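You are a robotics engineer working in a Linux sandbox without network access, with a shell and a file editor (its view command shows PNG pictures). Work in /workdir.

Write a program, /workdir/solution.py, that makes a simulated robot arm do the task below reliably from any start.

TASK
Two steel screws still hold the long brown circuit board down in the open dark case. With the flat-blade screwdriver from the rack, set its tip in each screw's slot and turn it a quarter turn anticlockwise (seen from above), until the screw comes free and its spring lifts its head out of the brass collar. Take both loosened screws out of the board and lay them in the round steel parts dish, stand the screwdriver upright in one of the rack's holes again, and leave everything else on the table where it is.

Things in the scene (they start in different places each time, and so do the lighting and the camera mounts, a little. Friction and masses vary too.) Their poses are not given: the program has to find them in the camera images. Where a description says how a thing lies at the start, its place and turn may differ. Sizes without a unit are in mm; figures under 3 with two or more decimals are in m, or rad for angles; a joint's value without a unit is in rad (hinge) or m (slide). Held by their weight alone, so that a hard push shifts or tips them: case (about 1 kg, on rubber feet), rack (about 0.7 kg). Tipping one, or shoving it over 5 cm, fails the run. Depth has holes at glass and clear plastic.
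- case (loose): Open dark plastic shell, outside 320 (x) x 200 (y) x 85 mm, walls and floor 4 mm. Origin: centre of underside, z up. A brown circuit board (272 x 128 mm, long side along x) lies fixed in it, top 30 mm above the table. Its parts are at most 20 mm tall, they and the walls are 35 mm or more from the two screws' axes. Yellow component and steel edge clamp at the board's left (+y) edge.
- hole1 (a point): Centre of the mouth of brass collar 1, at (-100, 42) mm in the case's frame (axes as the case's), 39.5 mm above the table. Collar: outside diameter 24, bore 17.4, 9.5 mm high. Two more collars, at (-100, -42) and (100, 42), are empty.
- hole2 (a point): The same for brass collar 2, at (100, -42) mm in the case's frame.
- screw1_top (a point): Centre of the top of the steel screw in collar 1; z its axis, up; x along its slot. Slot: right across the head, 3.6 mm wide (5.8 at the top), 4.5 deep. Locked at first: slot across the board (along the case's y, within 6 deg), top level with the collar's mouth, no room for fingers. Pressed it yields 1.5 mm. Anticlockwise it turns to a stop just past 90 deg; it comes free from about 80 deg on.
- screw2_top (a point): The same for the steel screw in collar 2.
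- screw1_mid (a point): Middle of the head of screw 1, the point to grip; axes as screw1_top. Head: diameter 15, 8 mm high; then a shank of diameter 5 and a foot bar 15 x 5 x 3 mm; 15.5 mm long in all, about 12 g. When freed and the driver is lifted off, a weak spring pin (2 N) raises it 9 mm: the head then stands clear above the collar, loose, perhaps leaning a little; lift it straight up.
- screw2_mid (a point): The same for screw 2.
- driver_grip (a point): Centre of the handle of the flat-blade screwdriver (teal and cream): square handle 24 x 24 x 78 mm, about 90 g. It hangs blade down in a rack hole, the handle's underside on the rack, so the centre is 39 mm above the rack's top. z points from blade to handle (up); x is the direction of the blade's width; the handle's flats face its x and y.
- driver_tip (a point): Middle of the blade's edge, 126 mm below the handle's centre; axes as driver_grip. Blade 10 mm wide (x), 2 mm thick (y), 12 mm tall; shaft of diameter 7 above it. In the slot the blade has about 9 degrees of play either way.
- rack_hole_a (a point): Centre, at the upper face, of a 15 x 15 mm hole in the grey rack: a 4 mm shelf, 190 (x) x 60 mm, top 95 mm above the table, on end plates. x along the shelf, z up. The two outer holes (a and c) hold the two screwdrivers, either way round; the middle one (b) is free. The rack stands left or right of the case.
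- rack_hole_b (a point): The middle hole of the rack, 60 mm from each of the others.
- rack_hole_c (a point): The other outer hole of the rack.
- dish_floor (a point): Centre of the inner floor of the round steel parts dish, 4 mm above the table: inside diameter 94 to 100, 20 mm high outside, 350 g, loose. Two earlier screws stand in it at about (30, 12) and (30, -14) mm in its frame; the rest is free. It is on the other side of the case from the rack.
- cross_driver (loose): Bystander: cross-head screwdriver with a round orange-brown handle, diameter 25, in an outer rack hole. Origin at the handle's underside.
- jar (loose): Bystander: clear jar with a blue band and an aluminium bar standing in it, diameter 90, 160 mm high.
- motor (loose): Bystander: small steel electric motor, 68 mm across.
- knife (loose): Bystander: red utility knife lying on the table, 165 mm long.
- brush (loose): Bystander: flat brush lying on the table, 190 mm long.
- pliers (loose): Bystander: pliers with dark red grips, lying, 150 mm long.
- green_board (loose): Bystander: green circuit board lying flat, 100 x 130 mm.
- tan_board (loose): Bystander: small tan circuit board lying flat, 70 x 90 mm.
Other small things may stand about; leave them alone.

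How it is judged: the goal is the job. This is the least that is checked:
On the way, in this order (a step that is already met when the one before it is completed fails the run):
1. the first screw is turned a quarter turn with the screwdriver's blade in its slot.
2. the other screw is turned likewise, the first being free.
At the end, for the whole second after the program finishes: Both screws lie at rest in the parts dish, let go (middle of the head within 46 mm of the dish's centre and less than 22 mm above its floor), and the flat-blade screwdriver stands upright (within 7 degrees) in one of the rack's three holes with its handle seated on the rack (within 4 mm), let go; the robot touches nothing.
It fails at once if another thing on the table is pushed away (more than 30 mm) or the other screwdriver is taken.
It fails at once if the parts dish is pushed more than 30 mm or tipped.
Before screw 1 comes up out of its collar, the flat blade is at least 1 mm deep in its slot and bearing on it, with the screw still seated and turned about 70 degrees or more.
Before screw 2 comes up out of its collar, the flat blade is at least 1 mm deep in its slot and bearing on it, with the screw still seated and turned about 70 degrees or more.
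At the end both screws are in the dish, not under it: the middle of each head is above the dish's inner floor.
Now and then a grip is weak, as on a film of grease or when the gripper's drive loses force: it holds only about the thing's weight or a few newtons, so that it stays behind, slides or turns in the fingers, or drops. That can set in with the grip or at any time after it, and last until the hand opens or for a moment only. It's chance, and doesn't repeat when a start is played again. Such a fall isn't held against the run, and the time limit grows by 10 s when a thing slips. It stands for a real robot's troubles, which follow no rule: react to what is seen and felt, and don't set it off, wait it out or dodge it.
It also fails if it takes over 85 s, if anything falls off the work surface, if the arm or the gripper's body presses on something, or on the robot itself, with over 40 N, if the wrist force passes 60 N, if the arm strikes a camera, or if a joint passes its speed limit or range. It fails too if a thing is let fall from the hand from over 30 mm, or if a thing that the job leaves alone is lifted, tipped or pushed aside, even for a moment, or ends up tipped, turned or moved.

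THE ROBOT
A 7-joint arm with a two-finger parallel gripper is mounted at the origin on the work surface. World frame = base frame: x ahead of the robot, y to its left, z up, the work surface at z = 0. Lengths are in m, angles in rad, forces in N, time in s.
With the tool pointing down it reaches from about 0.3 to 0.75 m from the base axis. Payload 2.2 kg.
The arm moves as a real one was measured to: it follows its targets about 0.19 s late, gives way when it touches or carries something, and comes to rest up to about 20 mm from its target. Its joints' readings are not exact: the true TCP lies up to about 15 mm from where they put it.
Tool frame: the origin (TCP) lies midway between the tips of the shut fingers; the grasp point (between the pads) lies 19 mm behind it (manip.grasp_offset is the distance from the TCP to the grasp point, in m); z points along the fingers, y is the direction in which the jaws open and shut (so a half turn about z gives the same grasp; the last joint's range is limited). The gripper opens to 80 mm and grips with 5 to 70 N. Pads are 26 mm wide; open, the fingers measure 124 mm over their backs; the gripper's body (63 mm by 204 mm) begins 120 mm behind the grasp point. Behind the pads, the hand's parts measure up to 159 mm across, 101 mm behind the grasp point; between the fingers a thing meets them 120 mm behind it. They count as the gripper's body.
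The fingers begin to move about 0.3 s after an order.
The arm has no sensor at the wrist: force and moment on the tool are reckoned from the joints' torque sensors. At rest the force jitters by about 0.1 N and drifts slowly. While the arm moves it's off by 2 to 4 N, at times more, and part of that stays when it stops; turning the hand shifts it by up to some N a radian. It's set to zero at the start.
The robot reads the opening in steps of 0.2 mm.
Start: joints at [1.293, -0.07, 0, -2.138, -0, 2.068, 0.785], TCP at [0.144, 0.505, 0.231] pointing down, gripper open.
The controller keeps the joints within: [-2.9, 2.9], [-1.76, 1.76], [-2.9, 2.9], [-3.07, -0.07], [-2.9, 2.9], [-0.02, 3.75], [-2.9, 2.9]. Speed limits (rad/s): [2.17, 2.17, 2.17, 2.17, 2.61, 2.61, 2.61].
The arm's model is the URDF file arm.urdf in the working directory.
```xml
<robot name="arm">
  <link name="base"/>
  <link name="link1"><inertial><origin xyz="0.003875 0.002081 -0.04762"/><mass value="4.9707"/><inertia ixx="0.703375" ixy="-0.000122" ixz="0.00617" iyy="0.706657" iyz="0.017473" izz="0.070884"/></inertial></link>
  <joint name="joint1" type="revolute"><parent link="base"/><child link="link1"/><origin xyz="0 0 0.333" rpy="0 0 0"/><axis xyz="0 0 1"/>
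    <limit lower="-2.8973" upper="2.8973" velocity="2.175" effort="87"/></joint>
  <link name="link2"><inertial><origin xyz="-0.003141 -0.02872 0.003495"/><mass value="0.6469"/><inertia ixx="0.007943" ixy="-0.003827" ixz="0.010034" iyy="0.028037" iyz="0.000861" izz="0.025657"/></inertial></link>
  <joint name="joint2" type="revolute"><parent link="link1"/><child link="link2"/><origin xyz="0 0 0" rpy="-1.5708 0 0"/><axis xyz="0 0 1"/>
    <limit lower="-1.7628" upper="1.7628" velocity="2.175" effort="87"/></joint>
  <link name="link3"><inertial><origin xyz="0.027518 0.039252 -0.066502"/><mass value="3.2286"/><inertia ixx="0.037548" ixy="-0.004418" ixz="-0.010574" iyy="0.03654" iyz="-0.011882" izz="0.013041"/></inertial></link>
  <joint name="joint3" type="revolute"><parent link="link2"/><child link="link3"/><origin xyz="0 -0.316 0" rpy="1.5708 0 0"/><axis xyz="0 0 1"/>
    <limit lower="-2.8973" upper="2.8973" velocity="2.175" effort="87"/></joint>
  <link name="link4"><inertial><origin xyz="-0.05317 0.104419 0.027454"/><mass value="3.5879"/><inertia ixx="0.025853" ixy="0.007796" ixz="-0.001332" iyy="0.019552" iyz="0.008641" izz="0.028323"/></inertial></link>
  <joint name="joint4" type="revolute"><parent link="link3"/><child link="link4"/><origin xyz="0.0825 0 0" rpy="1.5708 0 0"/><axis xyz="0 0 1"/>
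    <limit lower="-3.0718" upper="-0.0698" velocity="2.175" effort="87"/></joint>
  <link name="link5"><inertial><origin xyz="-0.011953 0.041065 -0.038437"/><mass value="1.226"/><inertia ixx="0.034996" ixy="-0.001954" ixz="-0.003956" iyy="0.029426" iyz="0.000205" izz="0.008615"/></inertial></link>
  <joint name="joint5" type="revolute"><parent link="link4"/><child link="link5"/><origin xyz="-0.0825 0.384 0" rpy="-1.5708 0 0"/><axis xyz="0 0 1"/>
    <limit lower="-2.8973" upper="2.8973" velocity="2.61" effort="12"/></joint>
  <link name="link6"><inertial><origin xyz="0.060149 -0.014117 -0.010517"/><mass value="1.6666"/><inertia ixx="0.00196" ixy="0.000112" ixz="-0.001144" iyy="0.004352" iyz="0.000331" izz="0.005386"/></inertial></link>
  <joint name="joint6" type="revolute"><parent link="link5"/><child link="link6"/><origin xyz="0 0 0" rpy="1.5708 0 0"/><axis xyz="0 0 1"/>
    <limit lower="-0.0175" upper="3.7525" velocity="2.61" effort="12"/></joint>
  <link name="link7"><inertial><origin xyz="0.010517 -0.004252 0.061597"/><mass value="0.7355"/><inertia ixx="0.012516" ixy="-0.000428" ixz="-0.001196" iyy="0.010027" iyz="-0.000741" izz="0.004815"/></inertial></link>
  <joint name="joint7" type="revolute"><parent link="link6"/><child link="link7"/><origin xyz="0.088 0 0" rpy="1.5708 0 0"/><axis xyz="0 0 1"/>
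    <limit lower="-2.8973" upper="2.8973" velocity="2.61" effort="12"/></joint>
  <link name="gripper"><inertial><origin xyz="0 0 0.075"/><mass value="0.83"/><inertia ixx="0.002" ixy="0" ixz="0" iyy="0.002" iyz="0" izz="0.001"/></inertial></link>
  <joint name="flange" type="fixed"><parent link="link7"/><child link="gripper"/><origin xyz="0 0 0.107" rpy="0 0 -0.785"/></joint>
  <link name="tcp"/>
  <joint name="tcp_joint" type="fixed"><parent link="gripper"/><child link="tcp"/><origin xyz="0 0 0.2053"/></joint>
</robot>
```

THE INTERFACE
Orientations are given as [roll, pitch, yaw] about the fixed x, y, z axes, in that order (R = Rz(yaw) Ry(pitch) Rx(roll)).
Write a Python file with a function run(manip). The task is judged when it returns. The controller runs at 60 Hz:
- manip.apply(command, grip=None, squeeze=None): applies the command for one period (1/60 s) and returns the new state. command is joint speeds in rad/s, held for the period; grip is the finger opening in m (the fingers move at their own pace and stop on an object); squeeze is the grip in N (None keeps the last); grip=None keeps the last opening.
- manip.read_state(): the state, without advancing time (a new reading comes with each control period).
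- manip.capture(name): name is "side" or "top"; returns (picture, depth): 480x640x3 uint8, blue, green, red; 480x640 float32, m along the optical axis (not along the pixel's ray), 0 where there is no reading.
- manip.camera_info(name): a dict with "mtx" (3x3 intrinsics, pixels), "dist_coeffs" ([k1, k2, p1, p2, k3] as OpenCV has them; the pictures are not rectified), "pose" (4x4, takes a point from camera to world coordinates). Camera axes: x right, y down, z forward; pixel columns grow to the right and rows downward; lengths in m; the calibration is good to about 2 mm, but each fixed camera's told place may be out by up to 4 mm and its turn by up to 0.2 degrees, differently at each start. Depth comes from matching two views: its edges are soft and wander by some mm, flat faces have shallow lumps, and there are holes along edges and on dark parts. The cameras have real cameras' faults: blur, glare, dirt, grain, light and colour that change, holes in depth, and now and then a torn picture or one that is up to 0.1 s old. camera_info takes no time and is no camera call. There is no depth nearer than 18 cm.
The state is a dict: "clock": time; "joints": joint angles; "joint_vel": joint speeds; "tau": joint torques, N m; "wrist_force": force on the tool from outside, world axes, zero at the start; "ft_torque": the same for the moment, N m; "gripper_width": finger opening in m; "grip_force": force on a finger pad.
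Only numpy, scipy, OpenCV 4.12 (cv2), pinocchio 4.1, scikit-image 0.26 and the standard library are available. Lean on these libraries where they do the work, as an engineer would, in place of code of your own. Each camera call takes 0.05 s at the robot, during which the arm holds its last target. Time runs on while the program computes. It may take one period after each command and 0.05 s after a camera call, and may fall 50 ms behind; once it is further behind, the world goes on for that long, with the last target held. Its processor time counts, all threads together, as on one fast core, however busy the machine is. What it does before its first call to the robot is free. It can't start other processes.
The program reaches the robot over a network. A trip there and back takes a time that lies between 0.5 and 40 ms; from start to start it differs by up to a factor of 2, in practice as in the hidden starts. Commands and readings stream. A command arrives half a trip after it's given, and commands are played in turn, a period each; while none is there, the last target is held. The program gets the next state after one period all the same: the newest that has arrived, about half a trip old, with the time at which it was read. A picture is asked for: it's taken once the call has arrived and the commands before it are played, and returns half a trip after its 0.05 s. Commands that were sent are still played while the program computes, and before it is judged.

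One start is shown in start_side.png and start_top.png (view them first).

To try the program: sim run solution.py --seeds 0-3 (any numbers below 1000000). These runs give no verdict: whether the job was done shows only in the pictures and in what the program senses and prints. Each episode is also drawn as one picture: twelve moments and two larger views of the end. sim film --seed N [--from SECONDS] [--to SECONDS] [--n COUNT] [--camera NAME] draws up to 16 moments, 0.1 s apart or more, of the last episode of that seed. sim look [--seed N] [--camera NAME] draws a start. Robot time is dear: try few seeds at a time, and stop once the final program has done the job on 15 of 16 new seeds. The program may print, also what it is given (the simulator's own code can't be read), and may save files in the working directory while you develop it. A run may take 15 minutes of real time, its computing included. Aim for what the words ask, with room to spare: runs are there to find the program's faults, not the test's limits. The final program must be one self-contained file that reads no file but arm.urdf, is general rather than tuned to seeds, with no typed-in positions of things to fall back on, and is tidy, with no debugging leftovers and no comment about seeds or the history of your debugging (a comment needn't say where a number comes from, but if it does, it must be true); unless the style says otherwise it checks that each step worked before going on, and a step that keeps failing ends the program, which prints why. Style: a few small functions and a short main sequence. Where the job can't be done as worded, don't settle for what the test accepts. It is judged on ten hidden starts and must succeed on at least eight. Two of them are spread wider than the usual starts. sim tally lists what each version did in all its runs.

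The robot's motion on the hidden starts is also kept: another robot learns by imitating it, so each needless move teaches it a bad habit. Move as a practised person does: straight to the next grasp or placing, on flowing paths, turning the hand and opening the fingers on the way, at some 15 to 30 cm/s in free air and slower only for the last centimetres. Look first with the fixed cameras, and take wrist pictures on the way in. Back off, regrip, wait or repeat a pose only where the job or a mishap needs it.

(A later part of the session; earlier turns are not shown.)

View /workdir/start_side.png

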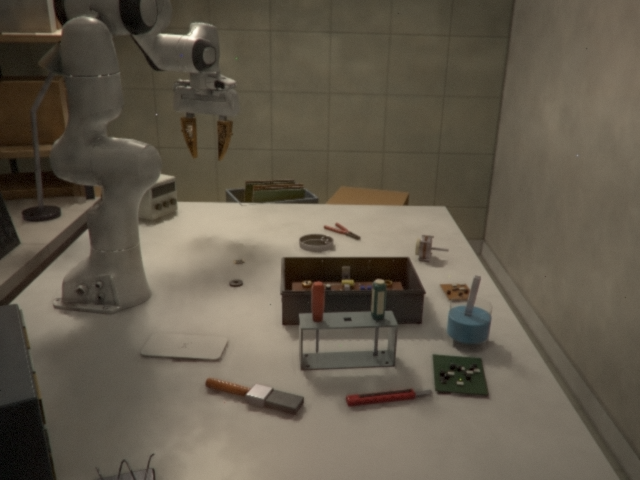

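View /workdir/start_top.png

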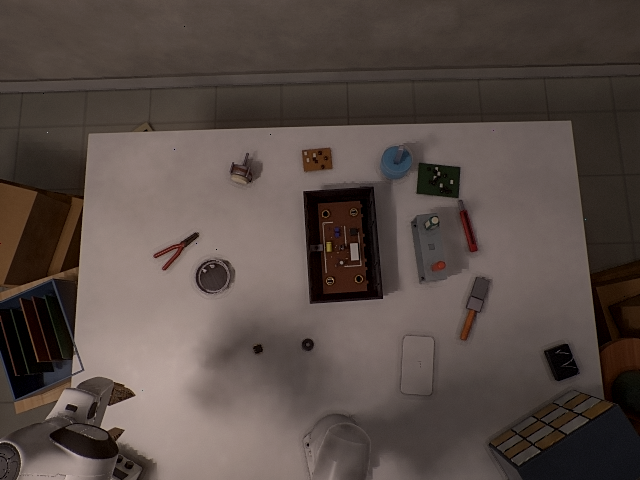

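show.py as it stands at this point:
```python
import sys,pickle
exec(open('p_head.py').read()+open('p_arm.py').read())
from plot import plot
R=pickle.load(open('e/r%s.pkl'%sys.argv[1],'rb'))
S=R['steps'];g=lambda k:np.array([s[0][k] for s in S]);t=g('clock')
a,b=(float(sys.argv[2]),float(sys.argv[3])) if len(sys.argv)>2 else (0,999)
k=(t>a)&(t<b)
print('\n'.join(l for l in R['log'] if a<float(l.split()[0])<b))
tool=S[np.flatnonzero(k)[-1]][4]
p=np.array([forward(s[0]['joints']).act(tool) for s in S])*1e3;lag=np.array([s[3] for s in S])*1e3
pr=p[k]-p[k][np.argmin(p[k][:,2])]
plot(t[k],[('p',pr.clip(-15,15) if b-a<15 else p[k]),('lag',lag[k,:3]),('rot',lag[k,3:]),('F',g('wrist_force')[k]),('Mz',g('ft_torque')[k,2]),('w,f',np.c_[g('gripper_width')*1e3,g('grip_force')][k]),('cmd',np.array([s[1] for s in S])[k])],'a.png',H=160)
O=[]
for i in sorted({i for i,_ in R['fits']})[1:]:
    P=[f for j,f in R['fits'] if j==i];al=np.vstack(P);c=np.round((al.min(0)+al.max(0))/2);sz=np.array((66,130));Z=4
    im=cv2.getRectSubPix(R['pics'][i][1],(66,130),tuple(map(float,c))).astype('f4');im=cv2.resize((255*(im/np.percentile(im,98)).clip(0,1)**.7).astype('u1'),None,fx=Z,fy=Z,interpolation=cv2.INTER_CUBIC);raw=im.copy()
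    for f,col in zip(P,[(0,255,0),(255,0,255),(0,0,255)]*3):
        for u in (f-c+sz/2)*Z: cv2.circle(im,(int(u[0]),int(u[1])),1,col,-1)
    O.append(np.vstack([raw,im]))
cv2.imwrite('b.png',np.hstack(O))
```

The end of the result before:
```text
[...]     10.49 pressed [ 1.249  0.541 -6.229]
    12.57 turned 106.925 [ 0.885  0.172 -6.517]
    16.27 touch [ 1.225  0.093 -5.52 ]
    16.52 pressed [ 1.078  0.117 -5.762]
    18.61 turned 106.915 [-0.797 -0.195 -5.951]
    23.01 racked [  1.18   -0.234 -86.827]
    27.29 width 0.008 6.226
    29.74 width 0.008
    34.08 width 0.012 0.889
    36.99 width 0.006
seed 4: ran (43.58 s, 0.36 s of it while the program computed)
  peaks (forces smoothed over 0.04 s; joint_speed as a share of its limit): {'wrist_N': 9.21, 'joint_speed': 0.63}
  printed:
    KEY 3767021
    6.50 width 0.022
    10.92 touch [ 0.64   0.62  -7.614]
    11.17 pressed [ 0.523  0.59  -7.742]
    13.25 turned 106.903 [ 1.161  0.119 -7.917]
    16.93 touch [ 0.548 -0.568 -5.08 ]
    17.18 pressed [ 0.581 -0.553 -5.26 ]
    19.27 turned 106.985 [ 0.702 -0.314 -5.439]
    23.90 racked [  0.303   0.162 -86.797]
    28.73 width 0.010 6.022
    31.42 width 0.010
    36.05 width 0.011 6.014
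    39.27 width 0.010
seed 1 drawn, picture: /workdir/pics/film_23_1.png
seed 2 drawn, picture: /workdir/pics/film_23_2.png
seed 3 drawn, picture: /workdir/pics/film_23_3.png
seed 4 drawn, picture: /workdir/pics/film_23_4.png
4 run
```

```bash
cd /workdir; cat > fin.py <<'E'
import sys,pickle,re
exec(open('p_head.py').read()+open('p_vis.py').read())
class F:
    def __init__(s,R): s.R=R
    def camera_info(s,n): return s.R['info'][n]
rows=[]
for k in sys.argv[1:]:
    R=pickle.load(open('e/r%s.pkl'%k,'rb'));top=Camera(F(R),'top')
    l=[x for x in R['log'] if ' scene ' in x][0];v=[np.array(a.split(),float) for a in re.findall(r'\[(.*?)\]',l)]
    T=[p for p in R['pics'] if p[0]=='top'];row=[]
    for p,c,sz,Z in((T[-1],v[3],(44,44),6),(T[-1],v[0],(80,132),2),(T[-1],v[1]+[0,0,.12],(60,88),3)):
        im=cv2.getRectSubPix(p[1],sz,tuple(map(float,top.project(c).round()))).astype('f4');row.append(cv2.resize((255*(im/np.percentile(im,98)).clip(0,1)**.7).astype('u1'),None,fx=Z,fy=Z,interpolation=cv2.INTER_CUBIC))
    r=np.hstack(row);cv2.putText(r,k,(3,15),0,.5,(0,0,255));rows.append(r)
rows+=[rows[0]*0]*(-len(rows)%3)
cv2.imwrite('c.png',np.vstack([np.hstack(rows[i:i+3]) for i in range(0,len(rows),3)]))
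E
python fin.py 3604226 3564883 3856261 3767021; python show.py 3856261 0 60
```

View /workdir/c.png

View /workdir/a.png

View /workdir/b.png

```text
0.59 scene [0.578 0.007 0.   ] 0.034 [ 0.595 -0.22  -0.   ] 0.185 [ 0.536 -0.231  0.095] [0.486 0.196 0.004]
0.59 see 6 [0.125 1.75 ] 8.505174
0.59 upd [0.125 1.75 ] [1.763 1.799] 0.951
0.59 see 3 [ 0.75  -1.875] 7.1123505
0.59 upd [ 0.75  -1.875] [0.618 0.971] 5.210
0.69 see 6 [-1.875  1.   ] 5.12193
0.69 upd [-1.875  1.   ] [1.681 1.578] 1.582
4.44 see 7 [2.875 2.25 ] 8.675989
4.44 upd [2.875 2.25 ] [1.9   1.261] 7.854
6.28 width 0.022
6.28 upd [-0.105 -0.031 -0.023] [ 2.661 10.561 10.167] 0.003
6.28 upd [-0.557] [2.621] 0.045
9.12 see 3 [-0.125 -0.25 ] 9.043618
9.12 upd [-0.125 -0.25 ] [0.484 0.714] 0.206
9.12 see 6 [-0.625 -1.875] 11.36587
9.12 upd [-0.625 -1.875] [1.566 3.071] 0.477
9.12 see 3 [-0.5 -3. ] 7.3308463
9.12 upd [-0.5 -3. ] [0.712 3.043] 1.426
9.12 x [  5.27    7.996   5.157  -0.889   2.29    1.561   0.003   1.054  -2.496  -0.426   2.227  -2.001  -1.577  -0.336   0.491   0.938  -1.828  -0.006 -10.768  -6.42 ]
10.24 touch [ 1.585  0.579 -6.04 ]
10.49 pressed [ 1.249  0.541 -6.229]
12.57 turned 106.925 [ 0.885  0.172 -6.517]
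12.57 upd [-0.885 -0.172  0.517] [1.938 1.611 0.919] 0.529
15.21 see 3 [-0.25 -0.75] 10.52468
15.21 upd [-0.25 -0.75] [0.437 0.75 ] 1.347
15.21 see 3 [-0.375 -1.625] 10.209767
15.21 upd [-0.375 -1.625] [0.563 3.027] 0.728
15.21 see 3 [ 0.  -3.5] 3.977759
15.21 upd [ 0.  -3.5] [0.603 3.027] 1.337
15.21 x [  5.596   7.984   5.468  -0.304   1.796   0.579   0.044   0.828  -2.483  -0.395   2.137  -0.834  -2.036  -0.242   0.174   0.894  -2.078  -0.024 -10.767  -5.948]
16.27 touch [ 1.225  0.093 -5.52 ]
16.52 pressed [ 1.078  0.117 -5.762]
18.61 turned 106.915 [-0.797 -0.195 -5.951]
18.61 upd [ 0.797  0.195 -0.049] [1.754 1.306 0.875] 0.232
21.16 see 3 [0.125 2.   ] 8.366846
21.16 upd [0.125 2.   ] [0.447 0.707] 8.051
21.16 see 3 [ 0.375 -2.375] 6.039831
21.16 upd [ 0.375 -2.375] [0.477 3.036] 1.230
21.16 see 3 [ 0.625 -1.25 ] 6.073042
21.16 upd [ 0.625 -1.25 ] [0.572 3.033] 1.368
23.01 racked [  1.18   -0.234 -86.827]
27.29 width 0.008 6.226
29.74 width 0.008
34.08 width 0.012 0.889
36.99 width 0.006
```

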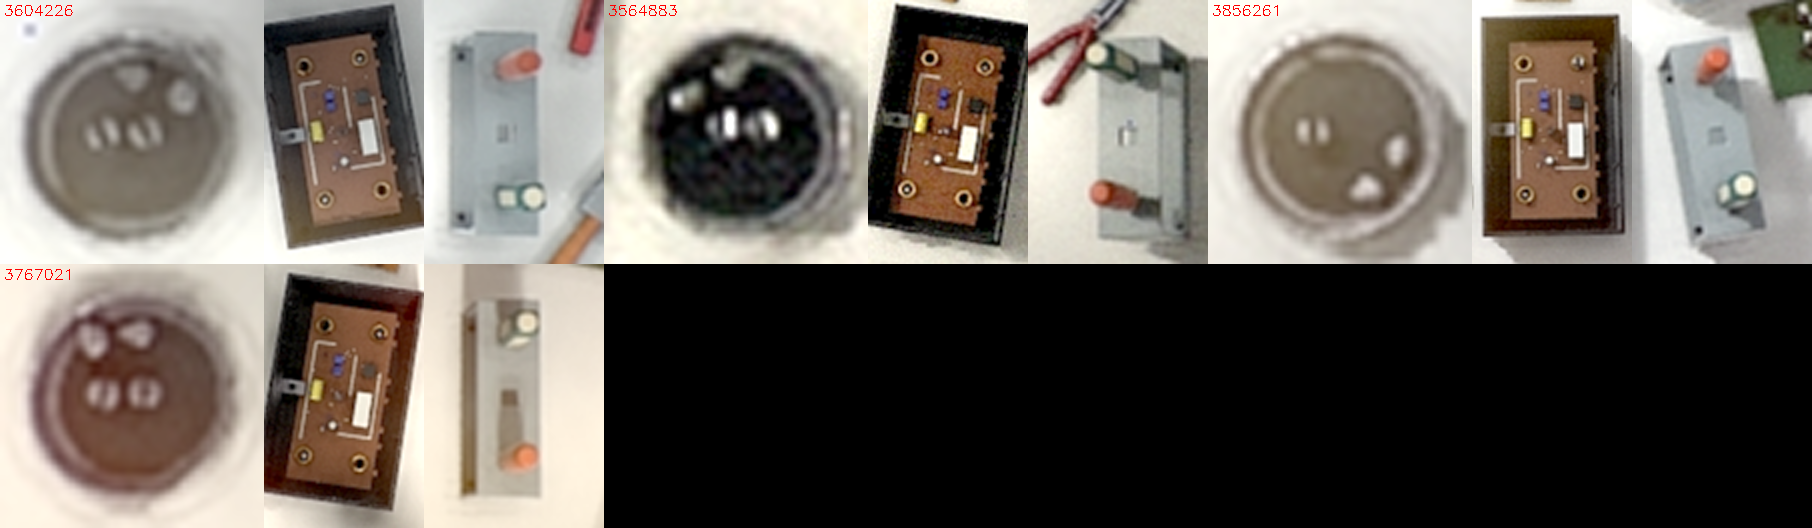

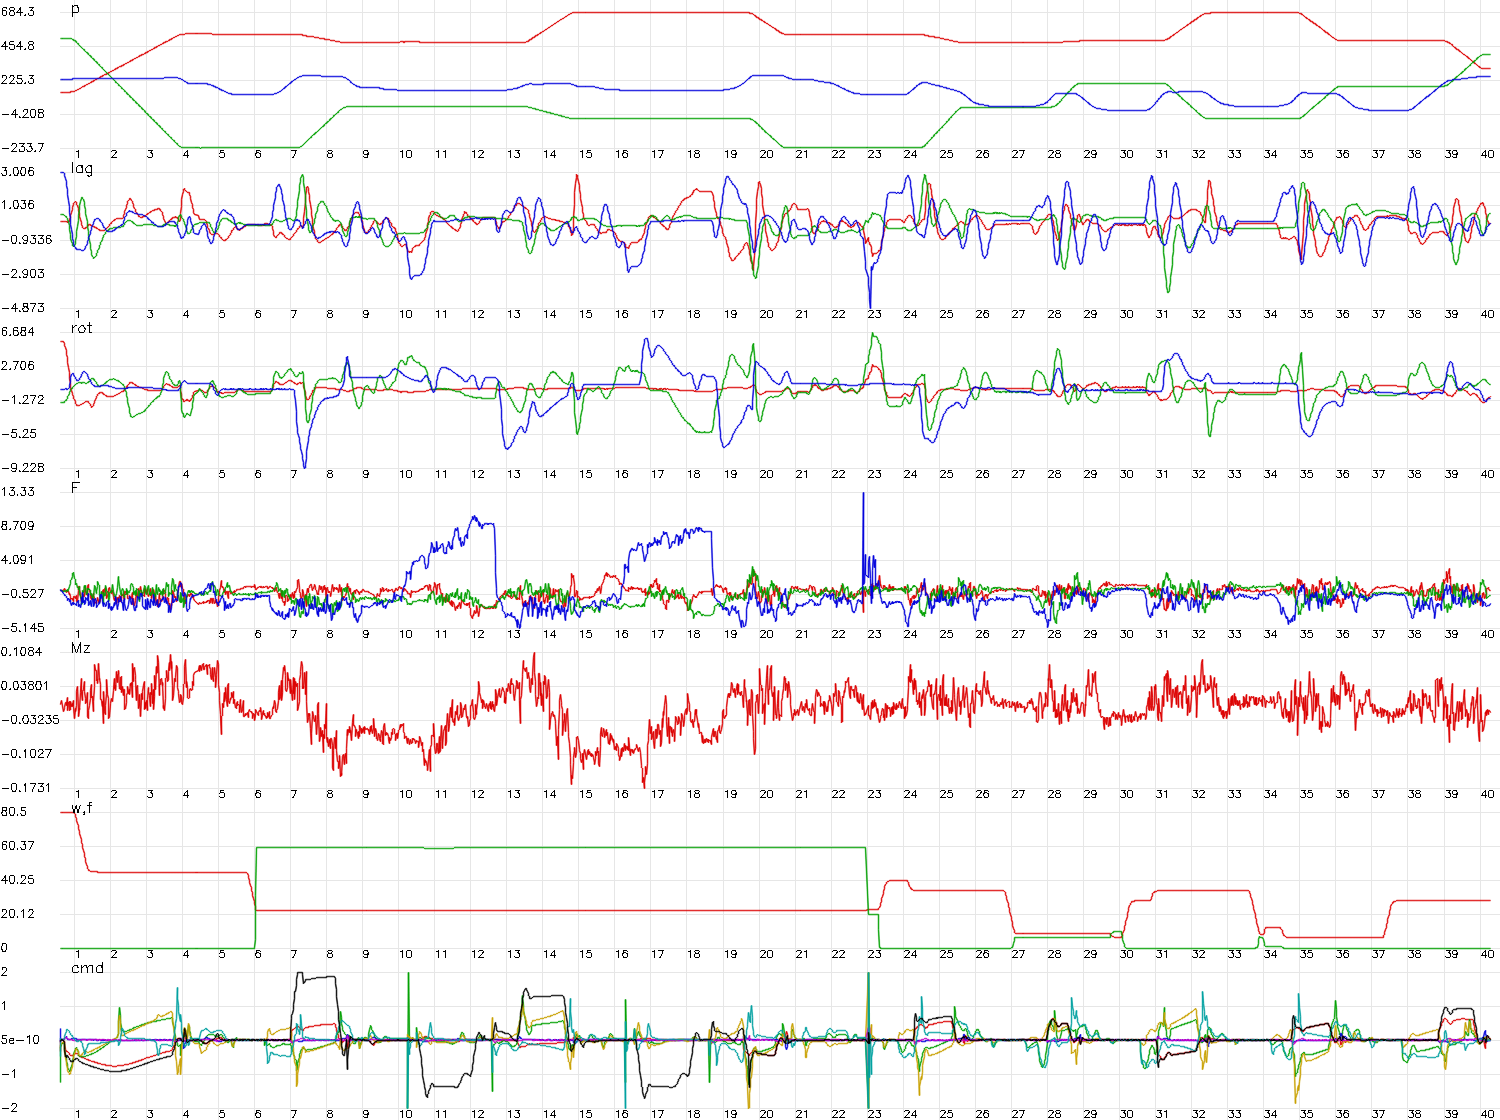

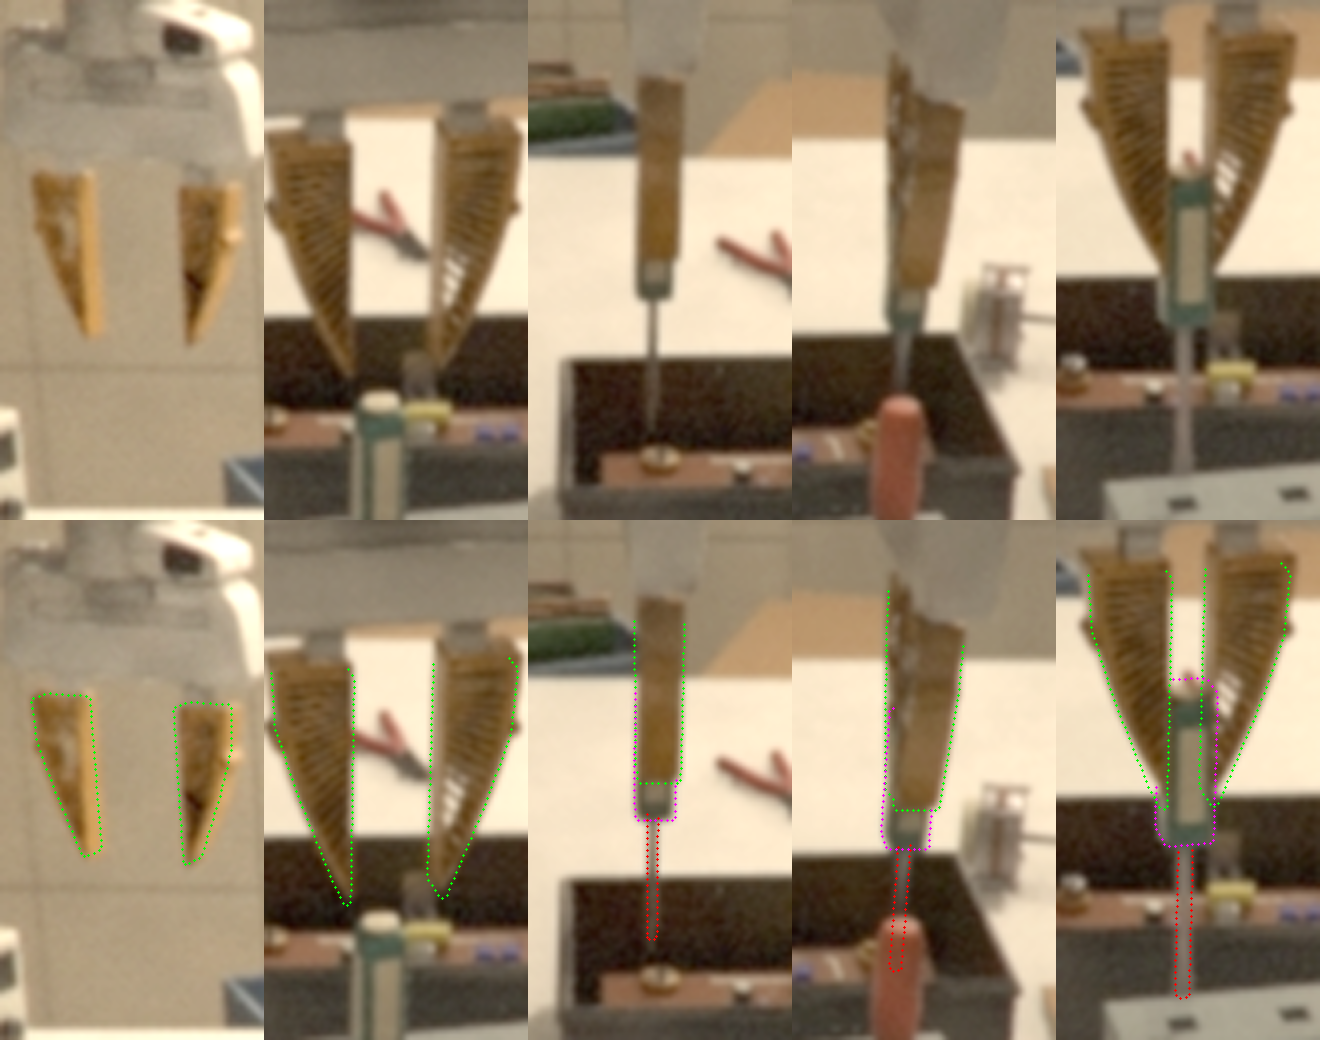

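```bash
cd /workdir; cat > rect.py <<'E'
import sys,pickle,re
exec(open('p_head.py').read()+open('p_vis.py').read()+open('p_arm.py').read()+open('p_cal.py').read())
class F:
    def __init__(s,R): s.R=R
    def camera_info(s,n): return s.R['info'][n]
O=[]
for k,idx in(('3604226',(1,2,4)),('3767021',(1,2,4)),('3856261',(1,2,4))):
    R=pickle.load(open('e/r%s.pkl'%k,'rb'));side=Camera(F(R),'side')
    x=np.array(re.findall(r'\[(.*?)\]',[l for l in R['log'] if ' x ' in l][-1])[0].split(),float)/1e3
    S=[p for p in R['pics'] if p[0]=='side'][3:];row=[]
    for i in idx:
        p=S[i];A=type('A',(),dict(joints=p[3]['joints'],state=p[3]));cal=Calibration(A,side)
        w=.07 if i!=2 else .025
        a,z=np.meshgrid(np.arange(-w,w,.0003),np.arange(-.135,.04,.0003))
        P=np.stack([0*a-.013,a,z],-1) if i!=2 else np.stack([a,0*a+.012,z],-1)
        im=sample(p[1].astype('f4'),cal.pixels(x,cal.hand(x,P)));im=(255*(im/np.percentile(im,98)).clip(0,1)**.7).astype('u1')
        for zz in range(-130,40,10):
            for aa in range(-70,71,10):
                cv2.circle(im,(round((aa/1e3+w)/.0003),round((zz+135)/.3)),2 if zz==0 else 1,(0,0,255) if zz==0 else(255,0,0),-1)
        cv2.putText(im,'%.1f'%(p[3]['gripper_width']*500),(3,15),0,.5,(0,0,255));row.append(im)
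    O.append(np.hstack(row))
cv2.imwrite('b.png',np.vstack(O))
E
python rect.py
```

View /workdir/b.png

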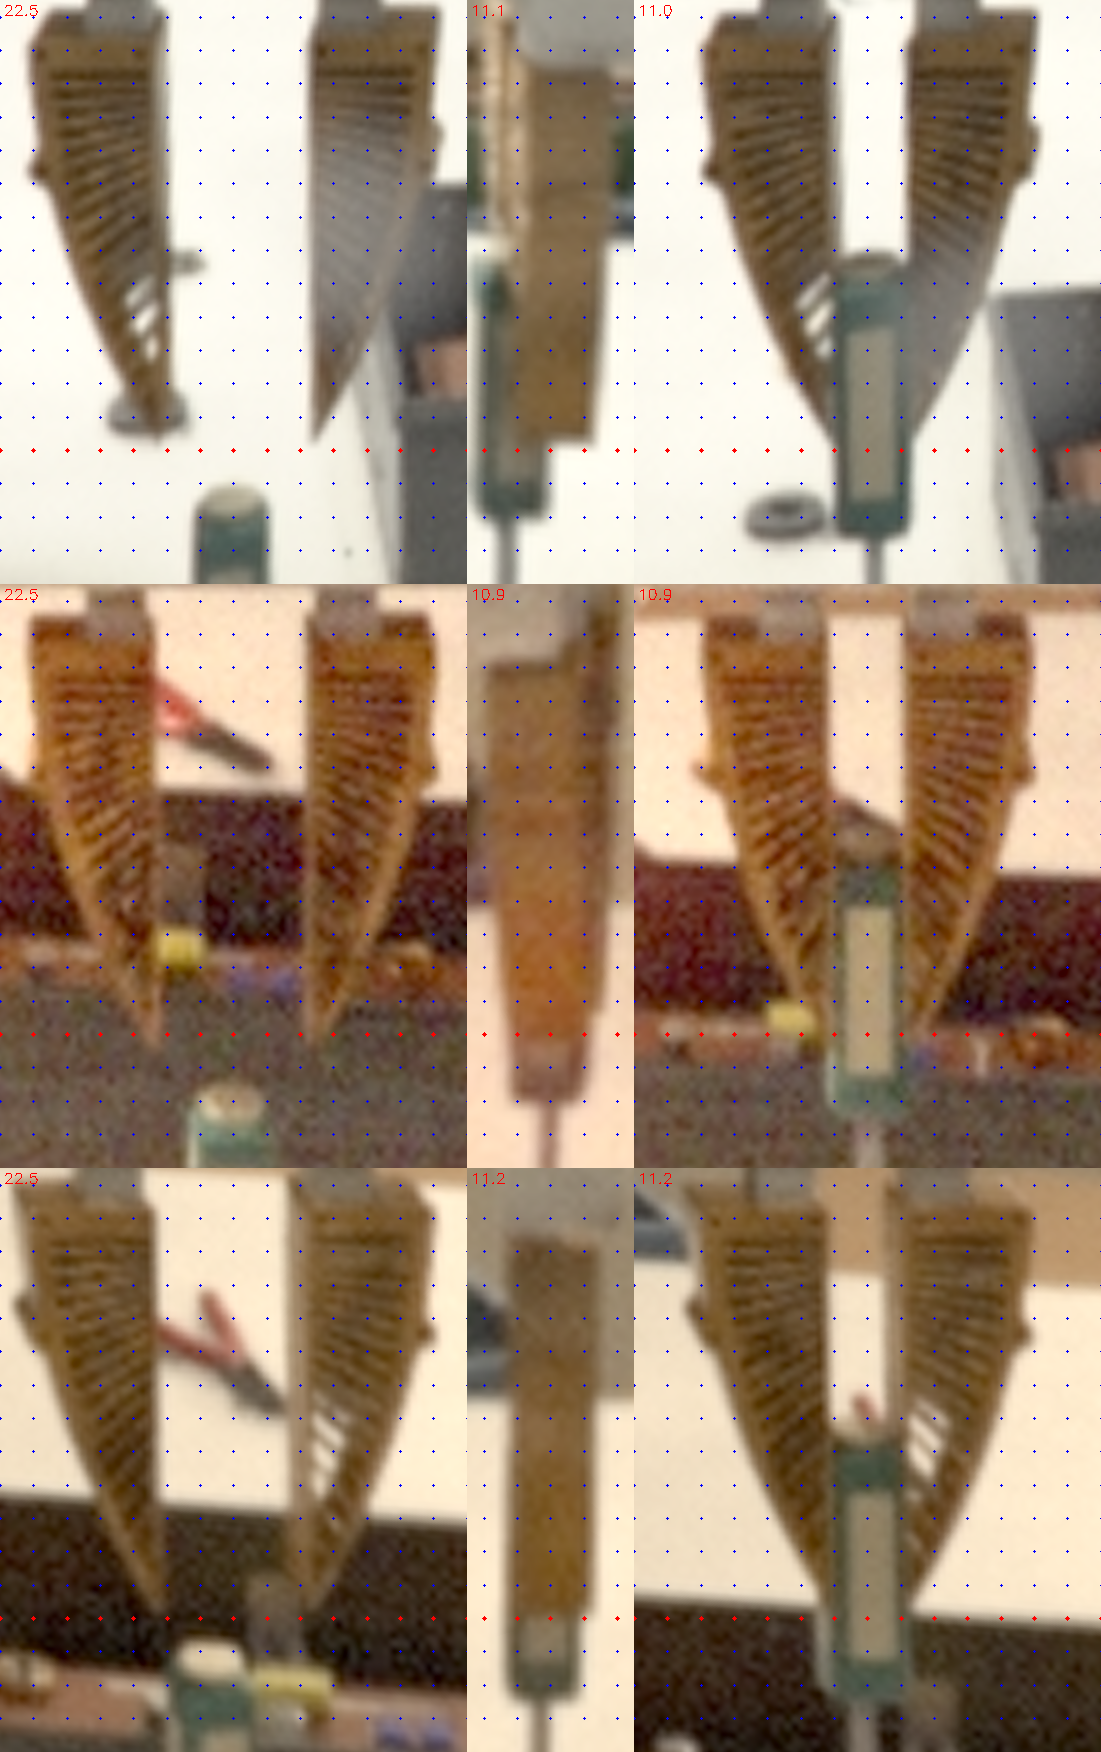

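```bash
cd /workdir; cat > shp.py <<'E'
import sys,pickle,re,glob
exec(open('p_head.py').read()+open('p_vis.py').read()+open('p_arm.py').read()+open('p_cal.py').read())
np.set_printoptions(precision=2,suppress=True,linewidth=200)
class F:
    def __init__(s,R,p=None): s.R=R;s.p=p
    def camera_info(s,n): return s.R['info'][n]
    def capture(s,n): return s.p[1],None
I=[]
for f in sorted(glob.glob('e/r*.pkl')):
    R=pickle.load(open(f,'rb'))
    x=np.array(re.findall(r'\[(.*?)\]',[l for l in R['log'] if ' x ' in l][-1])[0].split(),float)/1e3
    for i,p in enumerate([p for p in R['pics'] if p[0]=='side'][3:8]):
        side=Camera(F(R,p),'side');side.look();cal=Calibration(type('A',(),dict(joints=p[3]['joints'],state=p[3])),side);cal.x=x;I.append((i,cal))
def fin(cal,a):
    global FINGER
    FINGER=np.array([(0,0),(a[0],0),(a[1],-25),(a[2],-50),(a[3],-85),(a[4],a[5]),(0,a[5])])/1e3
    px=[cal.pixels(cal.x,cal.hand(cal.x,s)) for s in cal.fingers()]
    return px
def ff(cal,a,i):
    px=fin(cal,a);cov=list(px)
    if i in(2,3): cov.append(cal.pixels(cal.x,cal.hand(cal.x,box(.04,.19,-.2,-.13))))
    return match(cal.side,outline(px,cov),4)
def opt(f,a,st):
    a=np.array(a,float);b=f(a)
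    for s in st:
        for rep in range(2):
            for j in range(len(a)):
                for d in(s,-s):
                    c=a.copy();c[j]+=d;v=f(c)
                    if v>b: a,b=c,v
        print(a,b)
    return a
a=opt(lambda a:np.mean([ff(c,a,i)[1] for i,c in I]),[1,14,23,32,37,-122],(1,.5))
def hf(cal,h,i):
    c,r,t,e=h/1e3;o=[(sx*u,sy*v) for sx in(1,-1) for sy in(1,-1) for u,v in((r,r-c),(r-c,r))]
    S=np.array([(u,v,z) for u,v in o for z in(-.039+t,.039-e)]+list(disc(.008,-.039)))
    px=fin(cal,a);near=[px[int(np.argmin([cal.hand(cal.x,f)[:,1].mean() for f in cal.fingers()]))]] if i<4 else []
    return match(cal.side,outline([cal.pixels(cal.x,cal.driver(cal.x,S))],near),4)
h=opt(lambda h:np.mean([hf(c,h,i)[1] for i,c in I if i>1]),[4,12,4,0],(1,.5))
for i,c in I: print(i,ff(c,a,i)[0],hf(c,h,i)[0] if i>1 else '')
E
python shp.py
```

```text
[   0.   14.   24.   34.   39. -122.] 7.839878
[   1.    13.5   25.    35.    38.5 -121.5] 7.8908954
[ 5. 11.  5.  1.] 8.86508
[ 5.  11.   4.   1.5] 8.897323
0 [0.12 1.25] 
1 [0.12 1.5 ] 
2 [0.   0.25] [-0.12 -0.62]
3 [0.12 1.38] [-0.38  0.12]
4 [0.12 1.75] [0.25 0.38]
0 [-0.25 -0.12] 
1 [0.25 1.25] 
2 [0.12 0.62] [-0.5   0.62]
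3 [0.12 0.75] [-0.38 -3.62]
4 [0.25 1.25] [ 0.5  -3.88]
0 [ 0.12 -0.12] 
1 [-0.12 -0.12] 
2 [-0.38 -0.25] [ 0.12 -0.5 ]
3 [0.12 0.  ] [0.25 0.75]
4 [0.12 0.  ] [ 0.5 -1. ]
0 [-0.5   1.25] 
1 [-0.12  2.5 ] 
2 [-0.25  0.88] [-0.25 -0.88]
3 [-0.12  4.88] [-0.25  1.12]
4 [0.12 3.75] [-1.5 -4.5]
0 [0.88 1.  ] 
1 [ 0.  -0.5] 
2 [0.   0.25] [ 0.  -0.5]
3 [-0.25 -0.25] [-0.62  0.38]
4 [0. 0.] [-0.62  0.25]
```

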